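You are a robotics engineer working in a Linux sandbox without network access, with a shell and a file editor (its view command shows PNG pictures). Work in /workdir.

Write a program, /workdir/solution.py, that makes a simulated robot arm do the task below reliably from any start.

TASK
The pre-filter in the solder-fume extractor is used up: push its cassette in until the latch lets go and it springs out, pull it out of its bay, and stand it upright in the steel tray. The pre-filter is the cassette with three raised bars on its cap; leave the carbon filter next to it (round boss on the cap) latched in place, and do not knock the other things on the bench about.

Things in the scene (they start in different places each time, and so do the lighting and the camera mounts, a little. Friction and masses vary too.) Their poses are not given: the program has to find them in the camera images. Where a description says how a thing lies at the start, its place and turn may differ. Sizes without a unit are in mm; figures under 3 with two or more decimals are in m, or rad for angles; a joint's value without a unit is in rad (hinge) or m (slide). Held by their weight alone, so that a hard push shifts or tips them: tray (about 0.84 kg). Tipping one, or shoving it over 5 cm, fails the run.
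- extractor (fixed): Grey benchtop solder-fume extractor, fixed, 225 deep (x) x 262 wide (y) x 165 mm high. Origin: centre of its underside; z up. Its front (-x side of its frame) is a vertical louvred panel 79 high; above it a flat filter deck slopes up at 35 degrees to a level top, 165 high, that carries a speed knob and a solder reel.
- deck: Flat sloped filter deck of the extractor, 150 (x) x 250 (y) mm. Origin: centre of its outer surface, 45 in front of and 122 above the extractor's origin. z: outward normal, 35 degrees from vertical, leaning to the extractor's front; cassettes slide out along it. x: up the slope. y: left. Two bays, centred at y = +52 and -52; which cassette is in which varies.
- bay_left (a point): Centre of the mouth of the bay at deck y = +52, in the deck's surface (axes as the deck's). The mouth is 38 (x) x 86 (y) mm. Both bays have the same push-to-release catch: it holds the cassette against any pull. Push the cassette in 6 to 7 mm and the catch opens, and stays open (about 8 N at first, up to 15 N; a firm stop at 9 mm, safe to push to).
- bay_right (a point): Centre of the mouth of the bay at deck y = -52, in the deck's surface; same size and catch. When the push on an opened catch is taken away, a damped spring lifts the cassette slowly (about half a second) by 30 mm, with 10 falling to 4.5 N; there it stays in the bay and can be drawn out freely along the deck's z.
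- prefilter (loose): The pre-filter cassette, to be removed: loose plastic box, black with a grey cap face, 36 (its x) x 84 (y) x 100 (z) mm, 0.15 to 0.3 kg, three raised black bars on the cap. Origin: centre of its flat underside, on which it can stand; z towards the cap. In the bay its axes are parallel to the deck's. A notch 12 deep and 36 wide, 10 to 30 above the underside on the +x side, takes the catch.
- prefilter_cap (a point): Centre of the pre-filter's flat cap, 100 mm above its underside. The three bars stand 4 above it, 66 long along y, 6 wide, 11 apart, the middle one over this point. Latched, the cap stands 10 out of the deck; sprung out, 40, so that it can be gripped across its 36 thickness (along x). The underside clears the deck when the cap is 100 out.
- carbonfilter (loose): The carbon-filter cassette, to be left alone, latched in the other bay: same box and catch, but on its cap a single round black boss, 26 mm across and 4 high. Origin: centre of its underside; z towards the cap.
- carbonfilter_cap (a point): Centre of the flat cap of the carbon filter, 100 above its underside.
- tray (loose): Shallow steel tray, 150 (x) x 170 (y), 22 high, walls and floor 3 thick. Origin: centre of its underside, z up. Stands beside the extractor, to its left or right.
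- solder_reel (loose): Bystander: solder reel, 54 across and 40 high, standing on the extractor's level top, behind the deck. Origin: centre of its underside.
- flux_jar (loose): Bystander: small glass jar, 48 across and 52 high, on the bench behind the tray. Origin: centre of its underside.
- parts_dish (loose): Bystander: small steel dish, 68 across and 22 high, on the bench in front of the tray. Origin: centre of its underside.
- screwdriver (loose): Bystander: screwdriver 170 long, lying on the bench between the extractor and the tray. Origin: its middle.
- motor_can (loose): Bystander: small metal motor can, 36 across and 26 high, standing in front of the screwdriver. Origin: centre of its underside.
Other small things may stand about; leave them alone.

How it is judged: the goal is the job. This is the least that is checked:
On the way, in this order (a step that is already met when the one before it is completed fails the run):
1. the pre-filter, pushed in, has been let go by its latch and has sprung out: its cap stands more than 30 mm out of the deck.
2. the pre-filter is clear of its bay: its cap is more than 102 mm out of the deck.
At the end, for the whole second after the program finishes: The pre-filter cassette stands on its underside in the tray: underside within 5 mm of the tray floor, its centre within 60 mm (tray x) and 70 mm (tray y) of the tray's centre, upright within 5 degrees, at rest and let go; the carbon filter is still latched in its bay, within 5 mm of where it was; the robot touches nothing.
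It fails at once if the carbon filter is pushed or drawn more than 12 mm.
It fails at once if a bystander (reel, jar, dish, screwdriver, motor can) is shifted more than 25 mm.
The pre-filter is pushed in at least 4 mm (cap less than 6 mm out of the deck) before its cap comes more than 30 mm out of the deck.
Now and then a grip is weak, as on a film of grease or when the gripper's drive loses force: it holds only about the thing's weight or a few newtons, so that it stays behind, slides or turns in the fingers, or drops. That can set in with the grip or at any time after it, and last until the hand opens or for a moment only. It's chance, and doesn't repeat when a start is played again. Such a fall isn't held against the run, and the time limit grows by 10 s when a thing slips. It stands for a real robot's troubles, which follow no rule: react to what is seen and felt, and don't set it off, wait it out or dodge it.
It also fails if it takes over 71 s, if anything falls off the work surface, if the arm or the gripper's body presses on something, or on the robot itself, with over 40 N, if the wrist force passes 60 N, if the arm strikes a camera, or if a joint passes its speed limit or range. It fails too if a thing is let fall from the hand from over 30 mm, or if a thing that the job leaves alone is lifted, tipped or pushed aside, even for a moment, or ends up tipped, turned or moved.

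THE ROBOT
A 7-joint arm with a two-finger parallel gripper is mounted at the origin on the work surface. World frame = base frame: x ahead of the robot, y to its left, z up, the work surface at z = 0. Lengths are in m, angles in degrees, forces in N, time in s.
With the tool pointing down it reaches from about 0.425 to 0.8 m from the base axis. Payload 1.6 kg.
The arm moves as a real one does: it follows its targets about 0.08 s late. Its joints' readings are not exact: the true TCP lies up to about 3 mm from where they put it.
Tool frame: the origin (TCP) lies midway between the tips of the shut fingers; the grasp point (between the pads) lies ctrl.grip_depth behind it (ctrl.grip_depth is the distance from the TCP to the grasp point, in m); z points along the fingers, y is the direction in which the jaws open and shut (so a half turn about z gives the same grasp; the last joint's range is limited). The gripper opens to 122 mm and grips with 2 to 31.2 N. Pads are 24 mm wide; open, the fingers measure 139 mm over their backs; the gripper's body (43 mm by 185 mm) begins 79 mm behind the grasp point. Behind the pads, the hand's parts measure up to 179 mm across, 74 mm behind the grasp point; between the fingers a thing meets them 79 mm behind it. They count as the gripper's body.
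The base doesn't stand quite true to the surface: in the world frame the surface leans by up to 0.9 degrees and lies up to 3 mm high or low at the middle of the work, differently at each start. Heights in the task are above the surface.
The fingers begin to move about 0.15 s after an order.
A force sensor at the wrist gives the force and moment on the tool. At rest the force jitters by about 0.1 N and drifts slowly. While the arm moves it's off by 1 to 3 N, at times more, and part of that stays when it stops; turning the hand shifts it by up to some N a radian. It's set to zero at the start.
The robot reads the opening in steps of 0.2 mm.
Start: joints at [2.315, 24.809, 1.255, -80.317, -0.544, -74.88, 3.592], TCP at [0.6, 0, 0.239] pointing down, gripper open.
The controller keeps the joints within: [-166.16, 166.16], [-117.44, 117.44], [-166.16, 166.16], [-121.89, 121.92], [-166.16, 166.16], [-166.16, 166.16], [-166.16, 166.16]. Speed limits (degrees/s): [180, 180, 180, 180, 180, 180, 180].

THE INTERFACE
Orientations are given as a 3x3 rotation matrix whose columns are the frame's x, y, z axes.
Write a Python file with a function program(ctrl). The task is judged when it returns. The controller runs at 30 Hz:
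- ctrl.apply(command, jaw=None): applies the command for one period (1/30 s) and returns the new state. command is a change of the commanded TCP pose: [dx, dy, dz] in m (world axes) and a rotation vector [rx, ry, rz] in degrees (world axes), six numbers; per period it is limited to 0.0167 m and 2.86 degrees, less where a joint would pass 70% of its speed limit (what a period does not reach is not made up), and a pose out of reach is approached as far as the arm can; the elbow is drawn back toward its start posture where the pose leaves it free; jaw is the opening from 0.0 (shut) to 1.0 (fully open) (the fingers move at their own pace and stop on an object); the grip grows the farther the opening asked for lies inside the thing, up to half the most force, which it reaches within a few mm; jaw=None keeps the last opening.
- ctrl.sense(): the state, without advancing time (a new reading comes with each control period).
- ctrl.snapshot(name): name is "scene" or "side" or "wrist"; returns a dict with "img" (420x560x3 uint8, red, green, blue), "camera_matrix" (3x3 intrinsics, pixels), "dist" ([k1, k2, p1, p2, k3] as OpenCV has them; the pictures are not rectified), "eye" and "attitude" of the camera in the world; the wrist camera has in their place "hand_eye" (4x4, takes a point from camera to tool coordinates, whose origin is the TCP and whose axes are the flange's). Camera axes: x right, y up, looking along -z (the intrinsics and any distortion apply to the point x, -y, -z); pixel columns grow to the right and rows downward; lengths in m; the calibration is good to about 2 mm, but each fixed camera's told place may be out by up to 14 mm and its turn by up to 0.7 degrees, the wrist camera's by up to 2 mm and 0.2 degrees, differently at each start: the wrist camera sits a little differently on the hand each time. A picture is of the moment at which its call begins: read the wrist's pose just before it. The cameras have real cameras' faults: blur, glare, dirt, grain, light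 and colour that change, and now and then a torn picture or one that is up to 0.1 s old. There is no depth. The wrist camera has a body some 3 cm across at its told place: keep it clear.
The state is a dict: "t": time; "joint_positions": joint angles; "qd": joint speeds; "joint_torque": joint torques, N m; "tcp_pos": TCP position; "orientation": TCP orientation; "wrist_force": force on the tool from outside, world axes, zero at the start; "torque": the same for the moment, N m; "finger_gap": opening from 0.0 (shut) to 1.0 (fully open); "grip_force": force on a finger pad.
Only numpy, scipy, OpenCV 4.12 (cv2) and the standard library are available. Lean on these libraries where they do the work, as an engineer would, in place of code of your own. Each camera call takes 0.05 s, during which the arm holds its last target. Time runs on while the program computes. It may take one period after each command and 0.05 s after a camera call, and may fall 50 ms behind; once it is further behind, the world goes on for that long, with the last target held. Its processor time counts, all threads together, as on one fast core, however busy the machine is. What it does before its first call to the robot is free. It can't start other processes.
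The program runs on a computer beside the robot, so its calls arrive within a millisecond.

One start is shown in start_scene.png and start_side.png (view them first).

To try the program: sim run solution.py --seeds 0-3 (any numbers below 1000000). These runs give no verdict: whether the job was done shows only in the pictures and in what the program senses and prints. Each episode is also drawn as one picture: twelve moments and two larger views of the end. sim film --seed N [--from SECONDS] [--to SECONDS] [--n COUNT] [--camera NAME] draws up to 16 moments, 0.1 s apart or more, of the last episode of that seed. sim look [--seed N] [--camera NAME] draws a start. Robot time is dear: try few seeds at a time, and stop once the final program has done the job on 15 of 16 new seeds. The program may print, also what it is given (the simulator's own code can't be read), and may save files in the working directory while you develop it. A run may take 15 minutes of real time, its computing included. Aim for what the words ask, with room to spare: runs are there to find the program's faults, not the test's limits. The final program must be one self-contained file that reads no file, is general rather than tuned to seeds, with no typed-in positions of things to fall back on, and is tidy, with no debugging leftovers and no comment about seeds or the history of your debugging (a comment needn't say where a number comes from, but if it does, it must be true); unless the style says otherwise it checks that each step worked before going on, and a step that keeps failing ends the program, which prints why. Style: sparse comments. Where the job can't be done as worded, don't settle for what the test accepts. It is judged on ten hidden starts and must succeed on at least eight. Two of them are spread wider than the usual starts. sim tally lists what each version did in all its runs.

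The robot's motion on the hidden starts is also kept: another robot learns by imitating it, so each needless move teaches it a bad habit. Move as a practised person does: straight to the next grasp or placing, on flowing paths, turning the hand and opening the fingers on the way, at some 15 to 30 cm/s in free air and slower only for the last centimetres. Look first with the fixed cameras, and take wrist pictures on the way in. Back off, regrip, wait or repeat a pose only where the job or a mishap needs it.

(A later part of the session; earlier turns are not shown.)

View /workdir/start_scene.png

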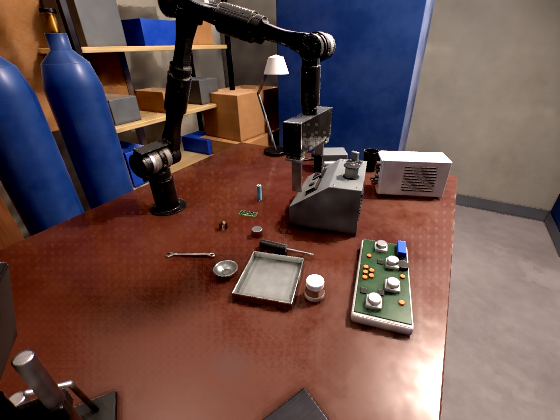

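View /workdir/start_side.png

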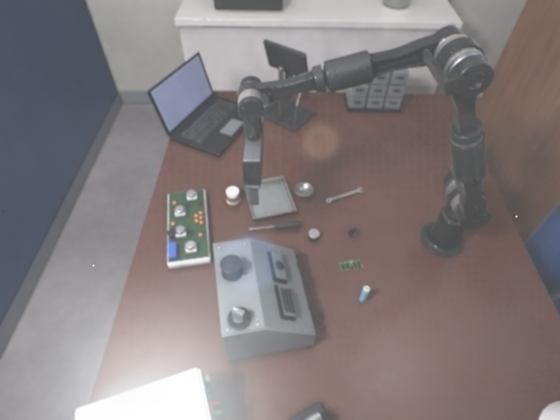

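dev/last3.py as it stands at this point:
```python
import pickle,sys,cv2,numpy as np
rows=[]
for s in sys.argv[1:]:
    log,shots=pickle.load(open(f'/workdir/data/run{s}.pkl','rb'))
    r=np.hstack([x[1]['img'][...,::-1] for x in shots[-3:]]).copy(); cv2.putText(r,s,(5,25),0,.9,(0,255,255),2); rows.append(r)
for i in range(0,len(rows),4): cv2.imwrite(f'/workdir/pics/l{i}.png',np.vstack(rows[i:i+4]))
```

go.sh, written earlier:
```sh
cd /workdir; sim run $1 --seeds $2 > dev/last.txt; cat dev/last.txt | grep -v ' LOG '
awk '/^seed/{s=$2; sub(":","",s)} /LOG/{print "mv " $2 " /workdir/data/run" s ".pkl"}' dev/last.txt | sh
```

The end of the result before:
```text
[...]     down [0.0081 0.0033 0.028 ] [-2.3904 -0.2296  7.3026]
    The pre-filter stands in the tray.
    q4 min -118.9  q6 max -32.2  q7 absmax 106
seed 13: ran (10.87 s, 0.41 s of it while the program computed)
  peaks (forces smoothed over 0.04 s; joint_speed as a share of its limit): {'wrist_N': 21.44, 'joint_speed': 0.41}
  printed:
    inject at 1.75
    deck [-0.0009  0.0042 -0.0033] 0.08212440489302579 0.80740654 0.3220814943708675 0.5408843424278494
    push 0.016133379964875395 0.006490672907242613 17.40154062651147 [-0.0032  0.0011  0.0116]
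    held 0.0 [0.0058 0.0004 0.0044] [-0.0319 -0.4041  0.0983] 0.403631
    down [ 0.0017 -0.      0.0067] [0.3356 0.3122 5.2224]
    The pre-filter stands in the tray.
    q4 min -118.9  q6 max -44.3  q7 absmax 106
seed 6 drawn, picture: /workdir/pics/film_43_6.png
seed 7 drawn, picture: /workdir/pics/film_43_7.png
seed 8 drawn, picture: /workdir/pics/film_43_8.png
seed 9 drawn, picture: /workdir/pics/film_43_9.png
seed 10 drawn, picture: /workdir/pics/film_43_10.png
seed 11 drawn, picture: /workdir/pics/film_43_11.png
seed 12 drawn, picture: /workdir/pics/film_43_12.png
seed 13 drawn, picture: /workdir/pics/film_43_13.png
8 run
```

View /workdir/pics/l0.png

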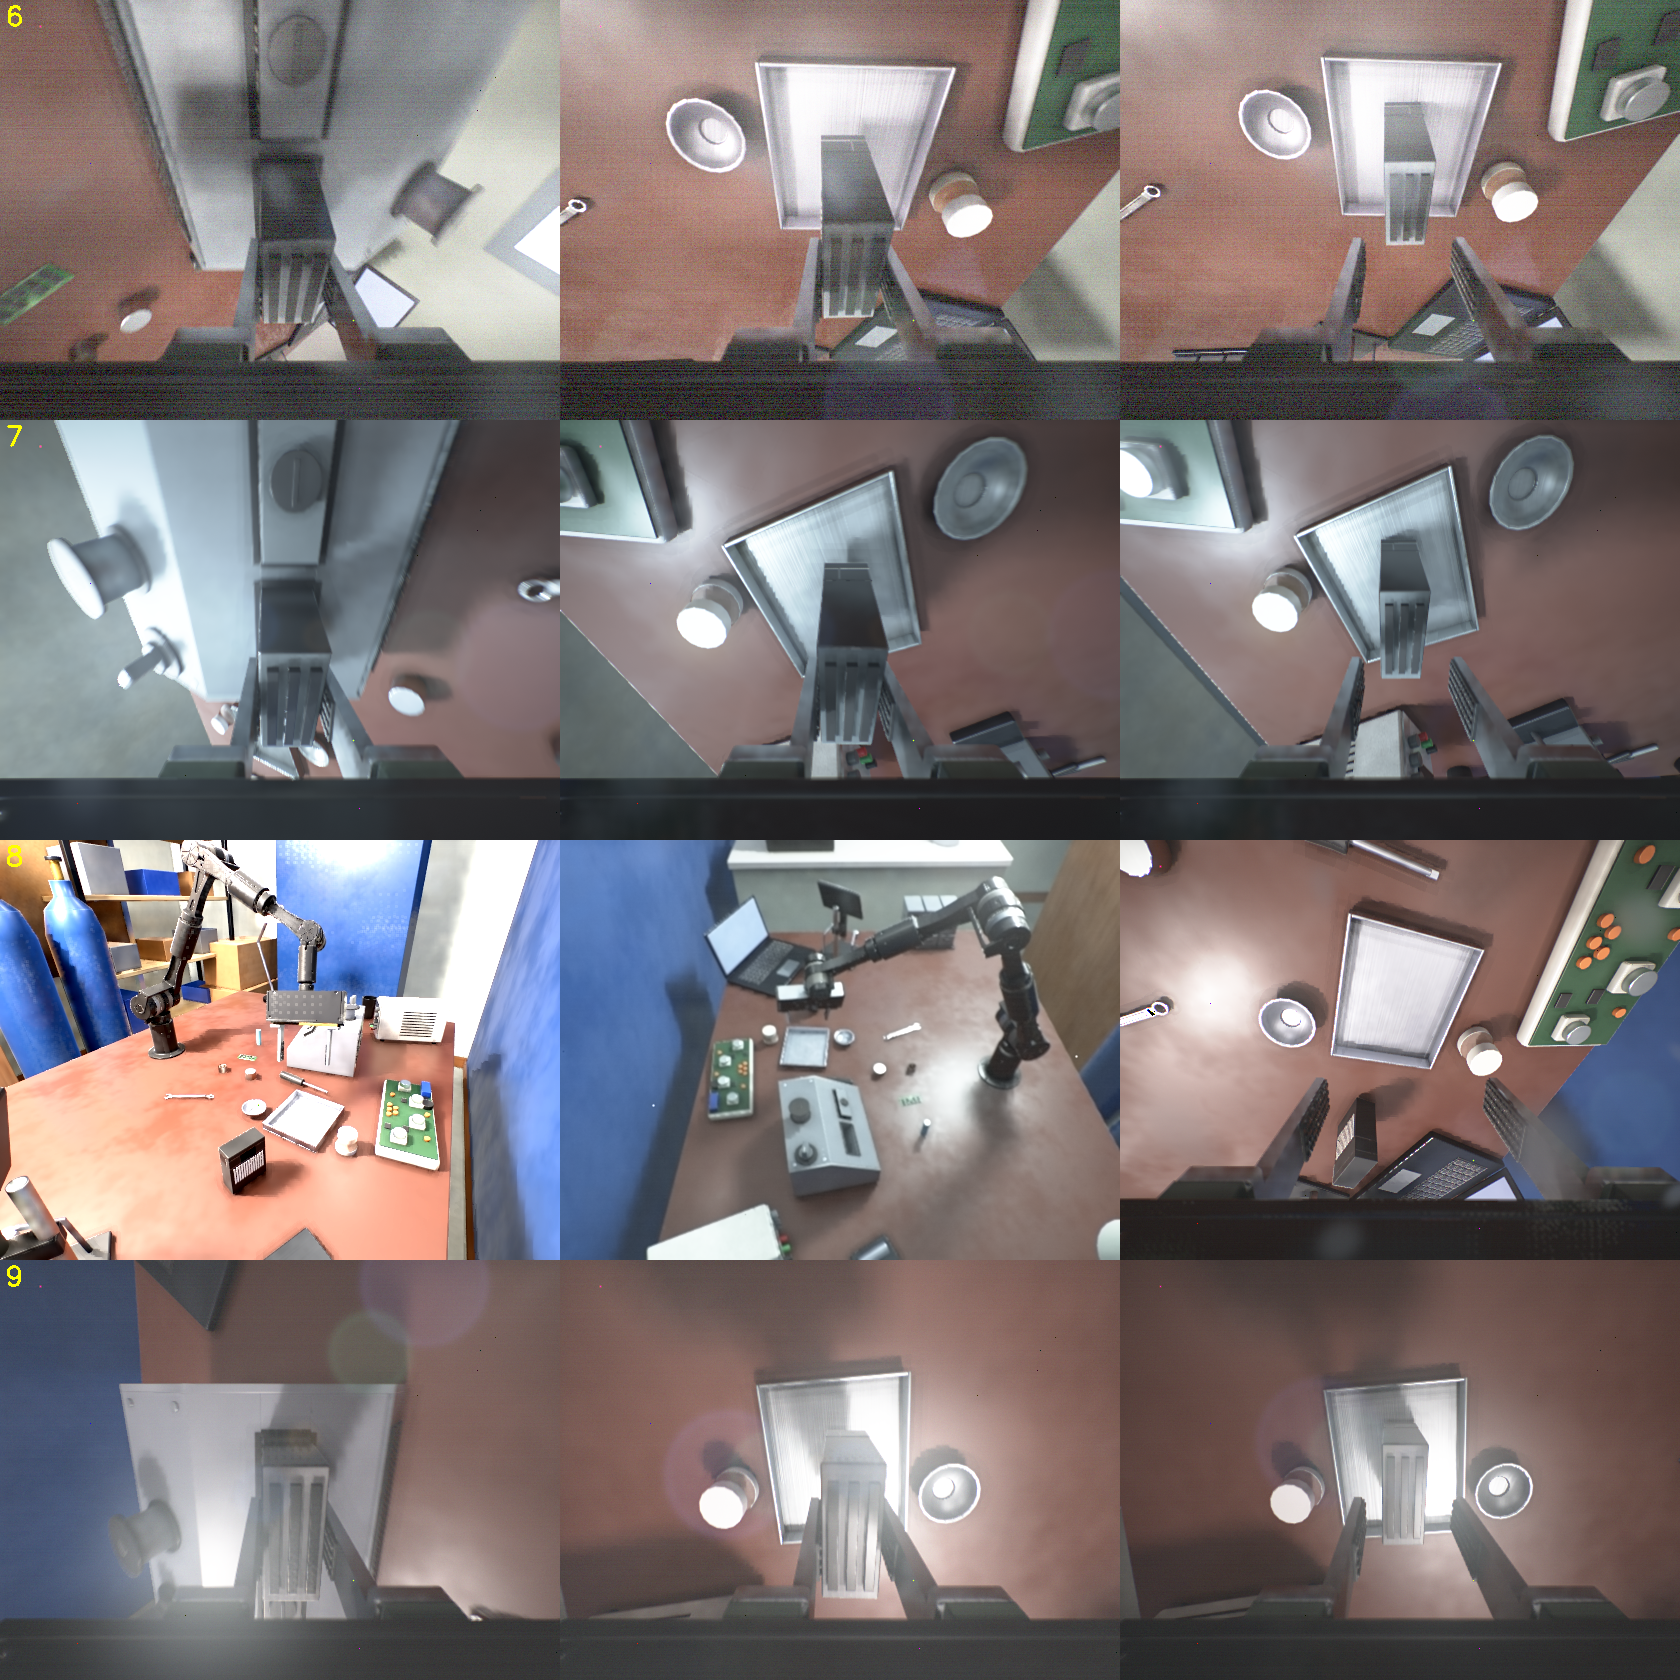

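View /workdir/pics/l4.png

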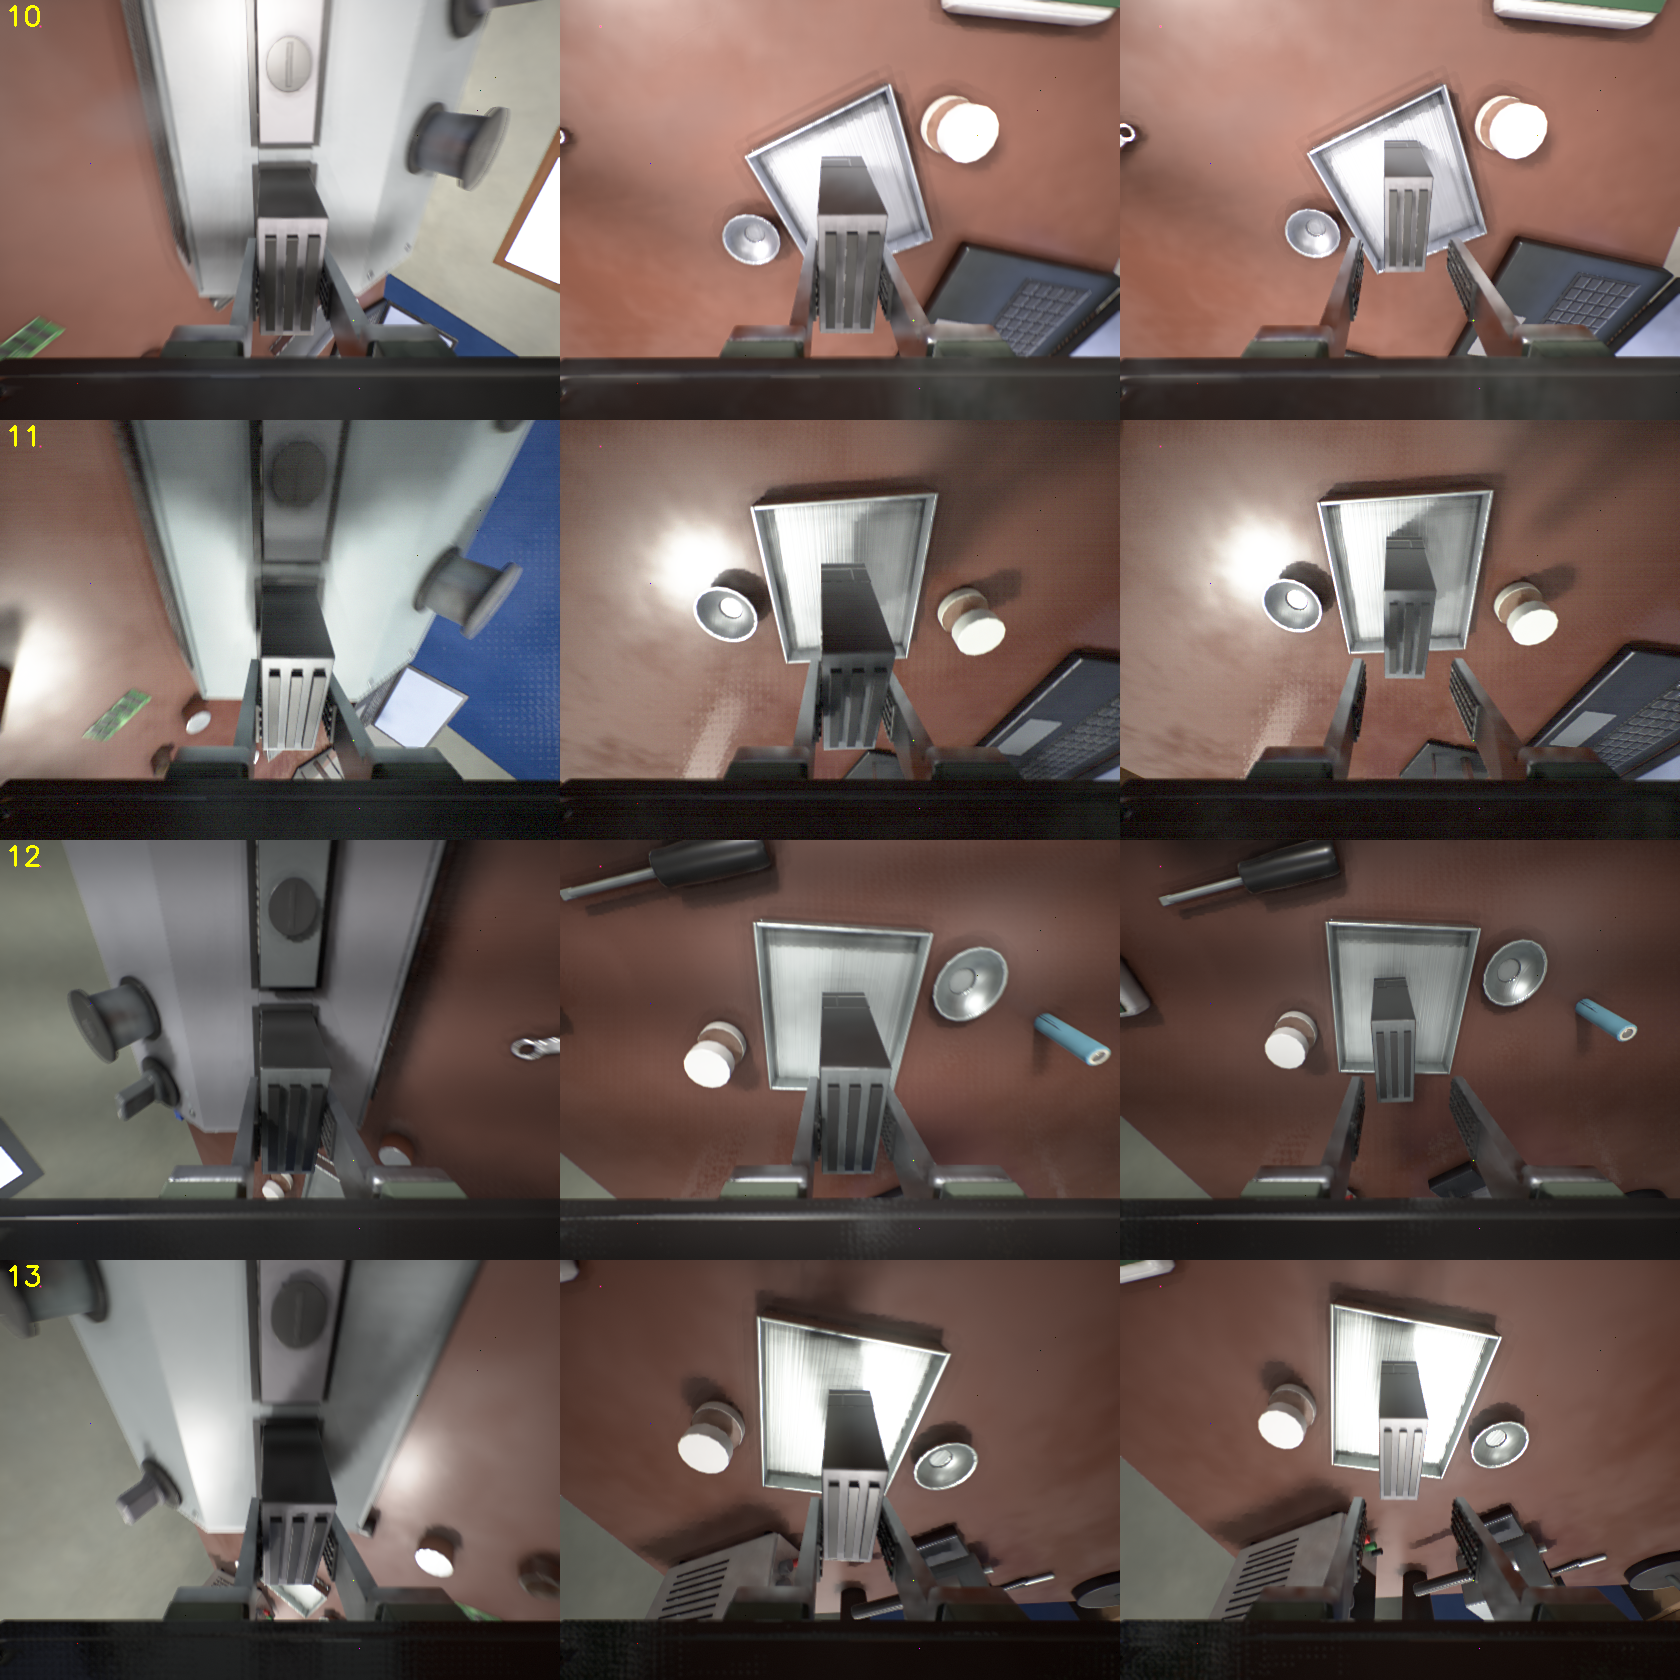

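```bash
cd /workdir; cp data/run8.pkl data/run908.pkl; sed -i 's/INJ=(0.7,2.7,36.6,.35)/INJ=(0.75,2.3,42,.4)/' dev/w.py; bash dev/go.sh dev/w.py 14-21 | grep -v "^    \(cap\|grip\|q4\)"; python3 dev/last3.py 14 15 16 17 18 19 20 21
```

View /workdir/pics/l0.png

View /workdir/pics/l4.png

```text
seed 14: ran (12.85 s, 0.27 s of it while the program computed)
  peaks (forces smoothed over 0.04 s; joint_speed as a share of its limit): {'wrist_N': 22.42, 'joint_speed': 0.59}
  printed:
    inject at 1.66
    deck [ 0.0021  0.0025 -0.0036] 0.09999357297368686 0.8803002 0.3607281387304585 0.30072213049819363
    push 0.01631186233526175 0.007138816855675376 19.653544086086956 [-0.0011 -0.0002  0.0071]
    slip -0.00028774745052192915 0.03597659120734908 6.748211905360222
    held 0.0 [ 0.0002  0.0005 -0.0014] [ 0.0907 -0.6176 -0.0202] 0.5622127
    down [ 0.      0.0002 -0.0041] [-1.5167  1.1893  6.2955]
    The pre-filter stands in the tray.
seed 15: ran (9.15 s, 0.27 s of it while the program computed)
  peaks (forces smoothed over 0.04 s; joint_speed as a share of its limit): {'wrist_N': 23.71, 'joint_speed': 0.39}
  printed:
    inject at 1.25
    deck [-0.0006 -0.0047 -0.0015] 0.5650854317512578 0.86025345 -0.46703262942949225 -0.4738906659069109
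    push 0.013852154729600542 0.004262499118579751 19.620603805486436 [-0.0012 -0.0029  0.0063]
    Stopped: dropped.
seed 16: ran (9.57 s, 0.35 s of it while the program computed)
  peaks (forces smoothed over 0.04 s; joint_speed as a share of its limit): {'wrist_N': 22.47, 'joint_speed': 0.54}
  printed:
    inject at 1.43
    deck [ 0.0023  0.0027 -0.0033] 0.142725264951606 0.89108133 0.38683219195774565 0.6316575826364927
    push 0.015171360332193528 0.005536129447495885 18.672527797215352 [-0.0017 -0.0011  0.0066]
    Stopped: dropped.
seed 17: ran (17.54 s, 0.28 s of it while the program computed)
  peaks (forces smoothed over 0.04 s; joint_speed as a share of its limit): {'wrist_N': 27.94, 'joint_speed': 0.42}
  printed:
    inject at 2.05
    deck [-0.0017 -0.0011 -0.001 ] 0.42036997755276473 0.82212055 0.5592316654319148 0.21790671819540203
    push 0.015618979204837928 0.006004086309152353 19.86825565688758 [-0.0005  0.      0.006 ]
    slip 0.02360087512239527 0.03597659120734908 15.55793434381485
    slip 0.023205059732107517 0.03597659120734908 15.546883642673492
    held 0.0 [ 0.0002 -0.0001  0.0008] [ 0.0346 -0.6915 -0.0213] 0.5462217
    down [ 0.0003 -0.     -0.0036] [-0.2966  0.178   4.556 ]
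    The pre-filter stands in the tray.
seed 18: ran (13.87 s, 0.27 s of it while the program computed)
  peaks (forces smoothed over 0.04 s; joint_speed as a share of its limit): {'wrist_N': 26.32, 'joint_speed': 0.69}
  printed:
    inject at 1.65
    deck [ 0.0012  0.0046 -0.0061] 0.1226184787918794 0.5686387 -0.35041256252716124 -0.015337284523018491
    push 0.016827837670637814 0.007968612673056465 18.735776970888537 [-0.0012  0.0004  0.008 ]
    slip 0.023987613930473748 0.03597659120734908 15.600351691246033
    held 0.0 [-0.001   0.0003 -0.0002] [ 0.008  -2.9715  0.0109] 0.1869283
    down [ 0.0004  0.0014 -0.0002] [-0.0516  1.5885  5.2782]
    The pre-filter stands in the tray.
seed 19: ran (9.09 s, 0.34 s of it while the program computed)
  peaks (forces smoothed over 0.04 s; joint_speed as a share of its limit): {'wrist_N': 21.29, 'joint_speed': 0.55}
  printed:
    inject at 0.82
    deck [ 0.0035  0.0023 -0.0035] 0.3356163295625047 0.77635795 -0.27601022280405857 -0.16178753128160298
    push 0.015130912251794087 0.005323283043120802 19.09719898231102 [-0.0019 -0.0004  0.0074]
    Stopped: dropped.
seed 20: ran (10.22 s, 0.34 s of it while the program computed)
  peaks (forces smoothed over 0.04 s; joint_speed as a share of its limit): {'wrist_N': 24.58, 'joint_speed': 0.54}
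  printed:
    inject at 2.23
    deck [ 0.0013  0.0037 -0.0045] 0.7241043669332756 0.84088033 0.318619374908993 0.1405413079492061
    push 0.017155066348105576 0.008001752559535287 19.577636804888364 [-0.0026 -0.0005  0.009 ]
    Stopped: dropped.
seed 21: ran (13.73 s, 0.27 s of it while the program computed)
  peaks (forces smoothed over 0.04 s; joint_speed as a share of its limit): {'wrist_N': 21.69, 'joint_speed': 0.37}
  printed:
    inject at 2.04
    deck [ 0.     -0.0013 -0.0002] 0.2851288117700563 0.8038443 0.49754213261315083 0.15130136724038734
    push 0.01465548261205941 0.005384379547041037 19.535190010981864 [-0.0021 -0.0019  0.0054]
    slip 0.02250314564593902 0.03597659120734908 15.540554523468018
    held 0.0 [ 0.0007 -0.0001  0.002 ] [-0.0321  0.7773 -0.013 ] 0.5194733
    down [ 0.0003  0.0009 -0.0006] [-1.4485  0.9862  5.6085]
    The pre-filter stands in the tray.
seed 14 drawn, picture: /workdir/pics/film_51_14.png
seed 15 drawn, picture: /workdir/pics/film_51_15.png
seed 16 drawn, picture: /workdir/pics/film_51_16.png
seed 17 drawn, picture: /workdir/pics/film_51_17.png
seed 18 drawn, picture: /workdir/pics/film_51_18.png
seed 19 drawn, picture: /workdir/pics/film_51_19.png
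seed 20 drawn, picture: /workdir/pics/film_51_20.png
seed 21 drawn, picture: /workdir/pics/film_51_21.png
8 run
```

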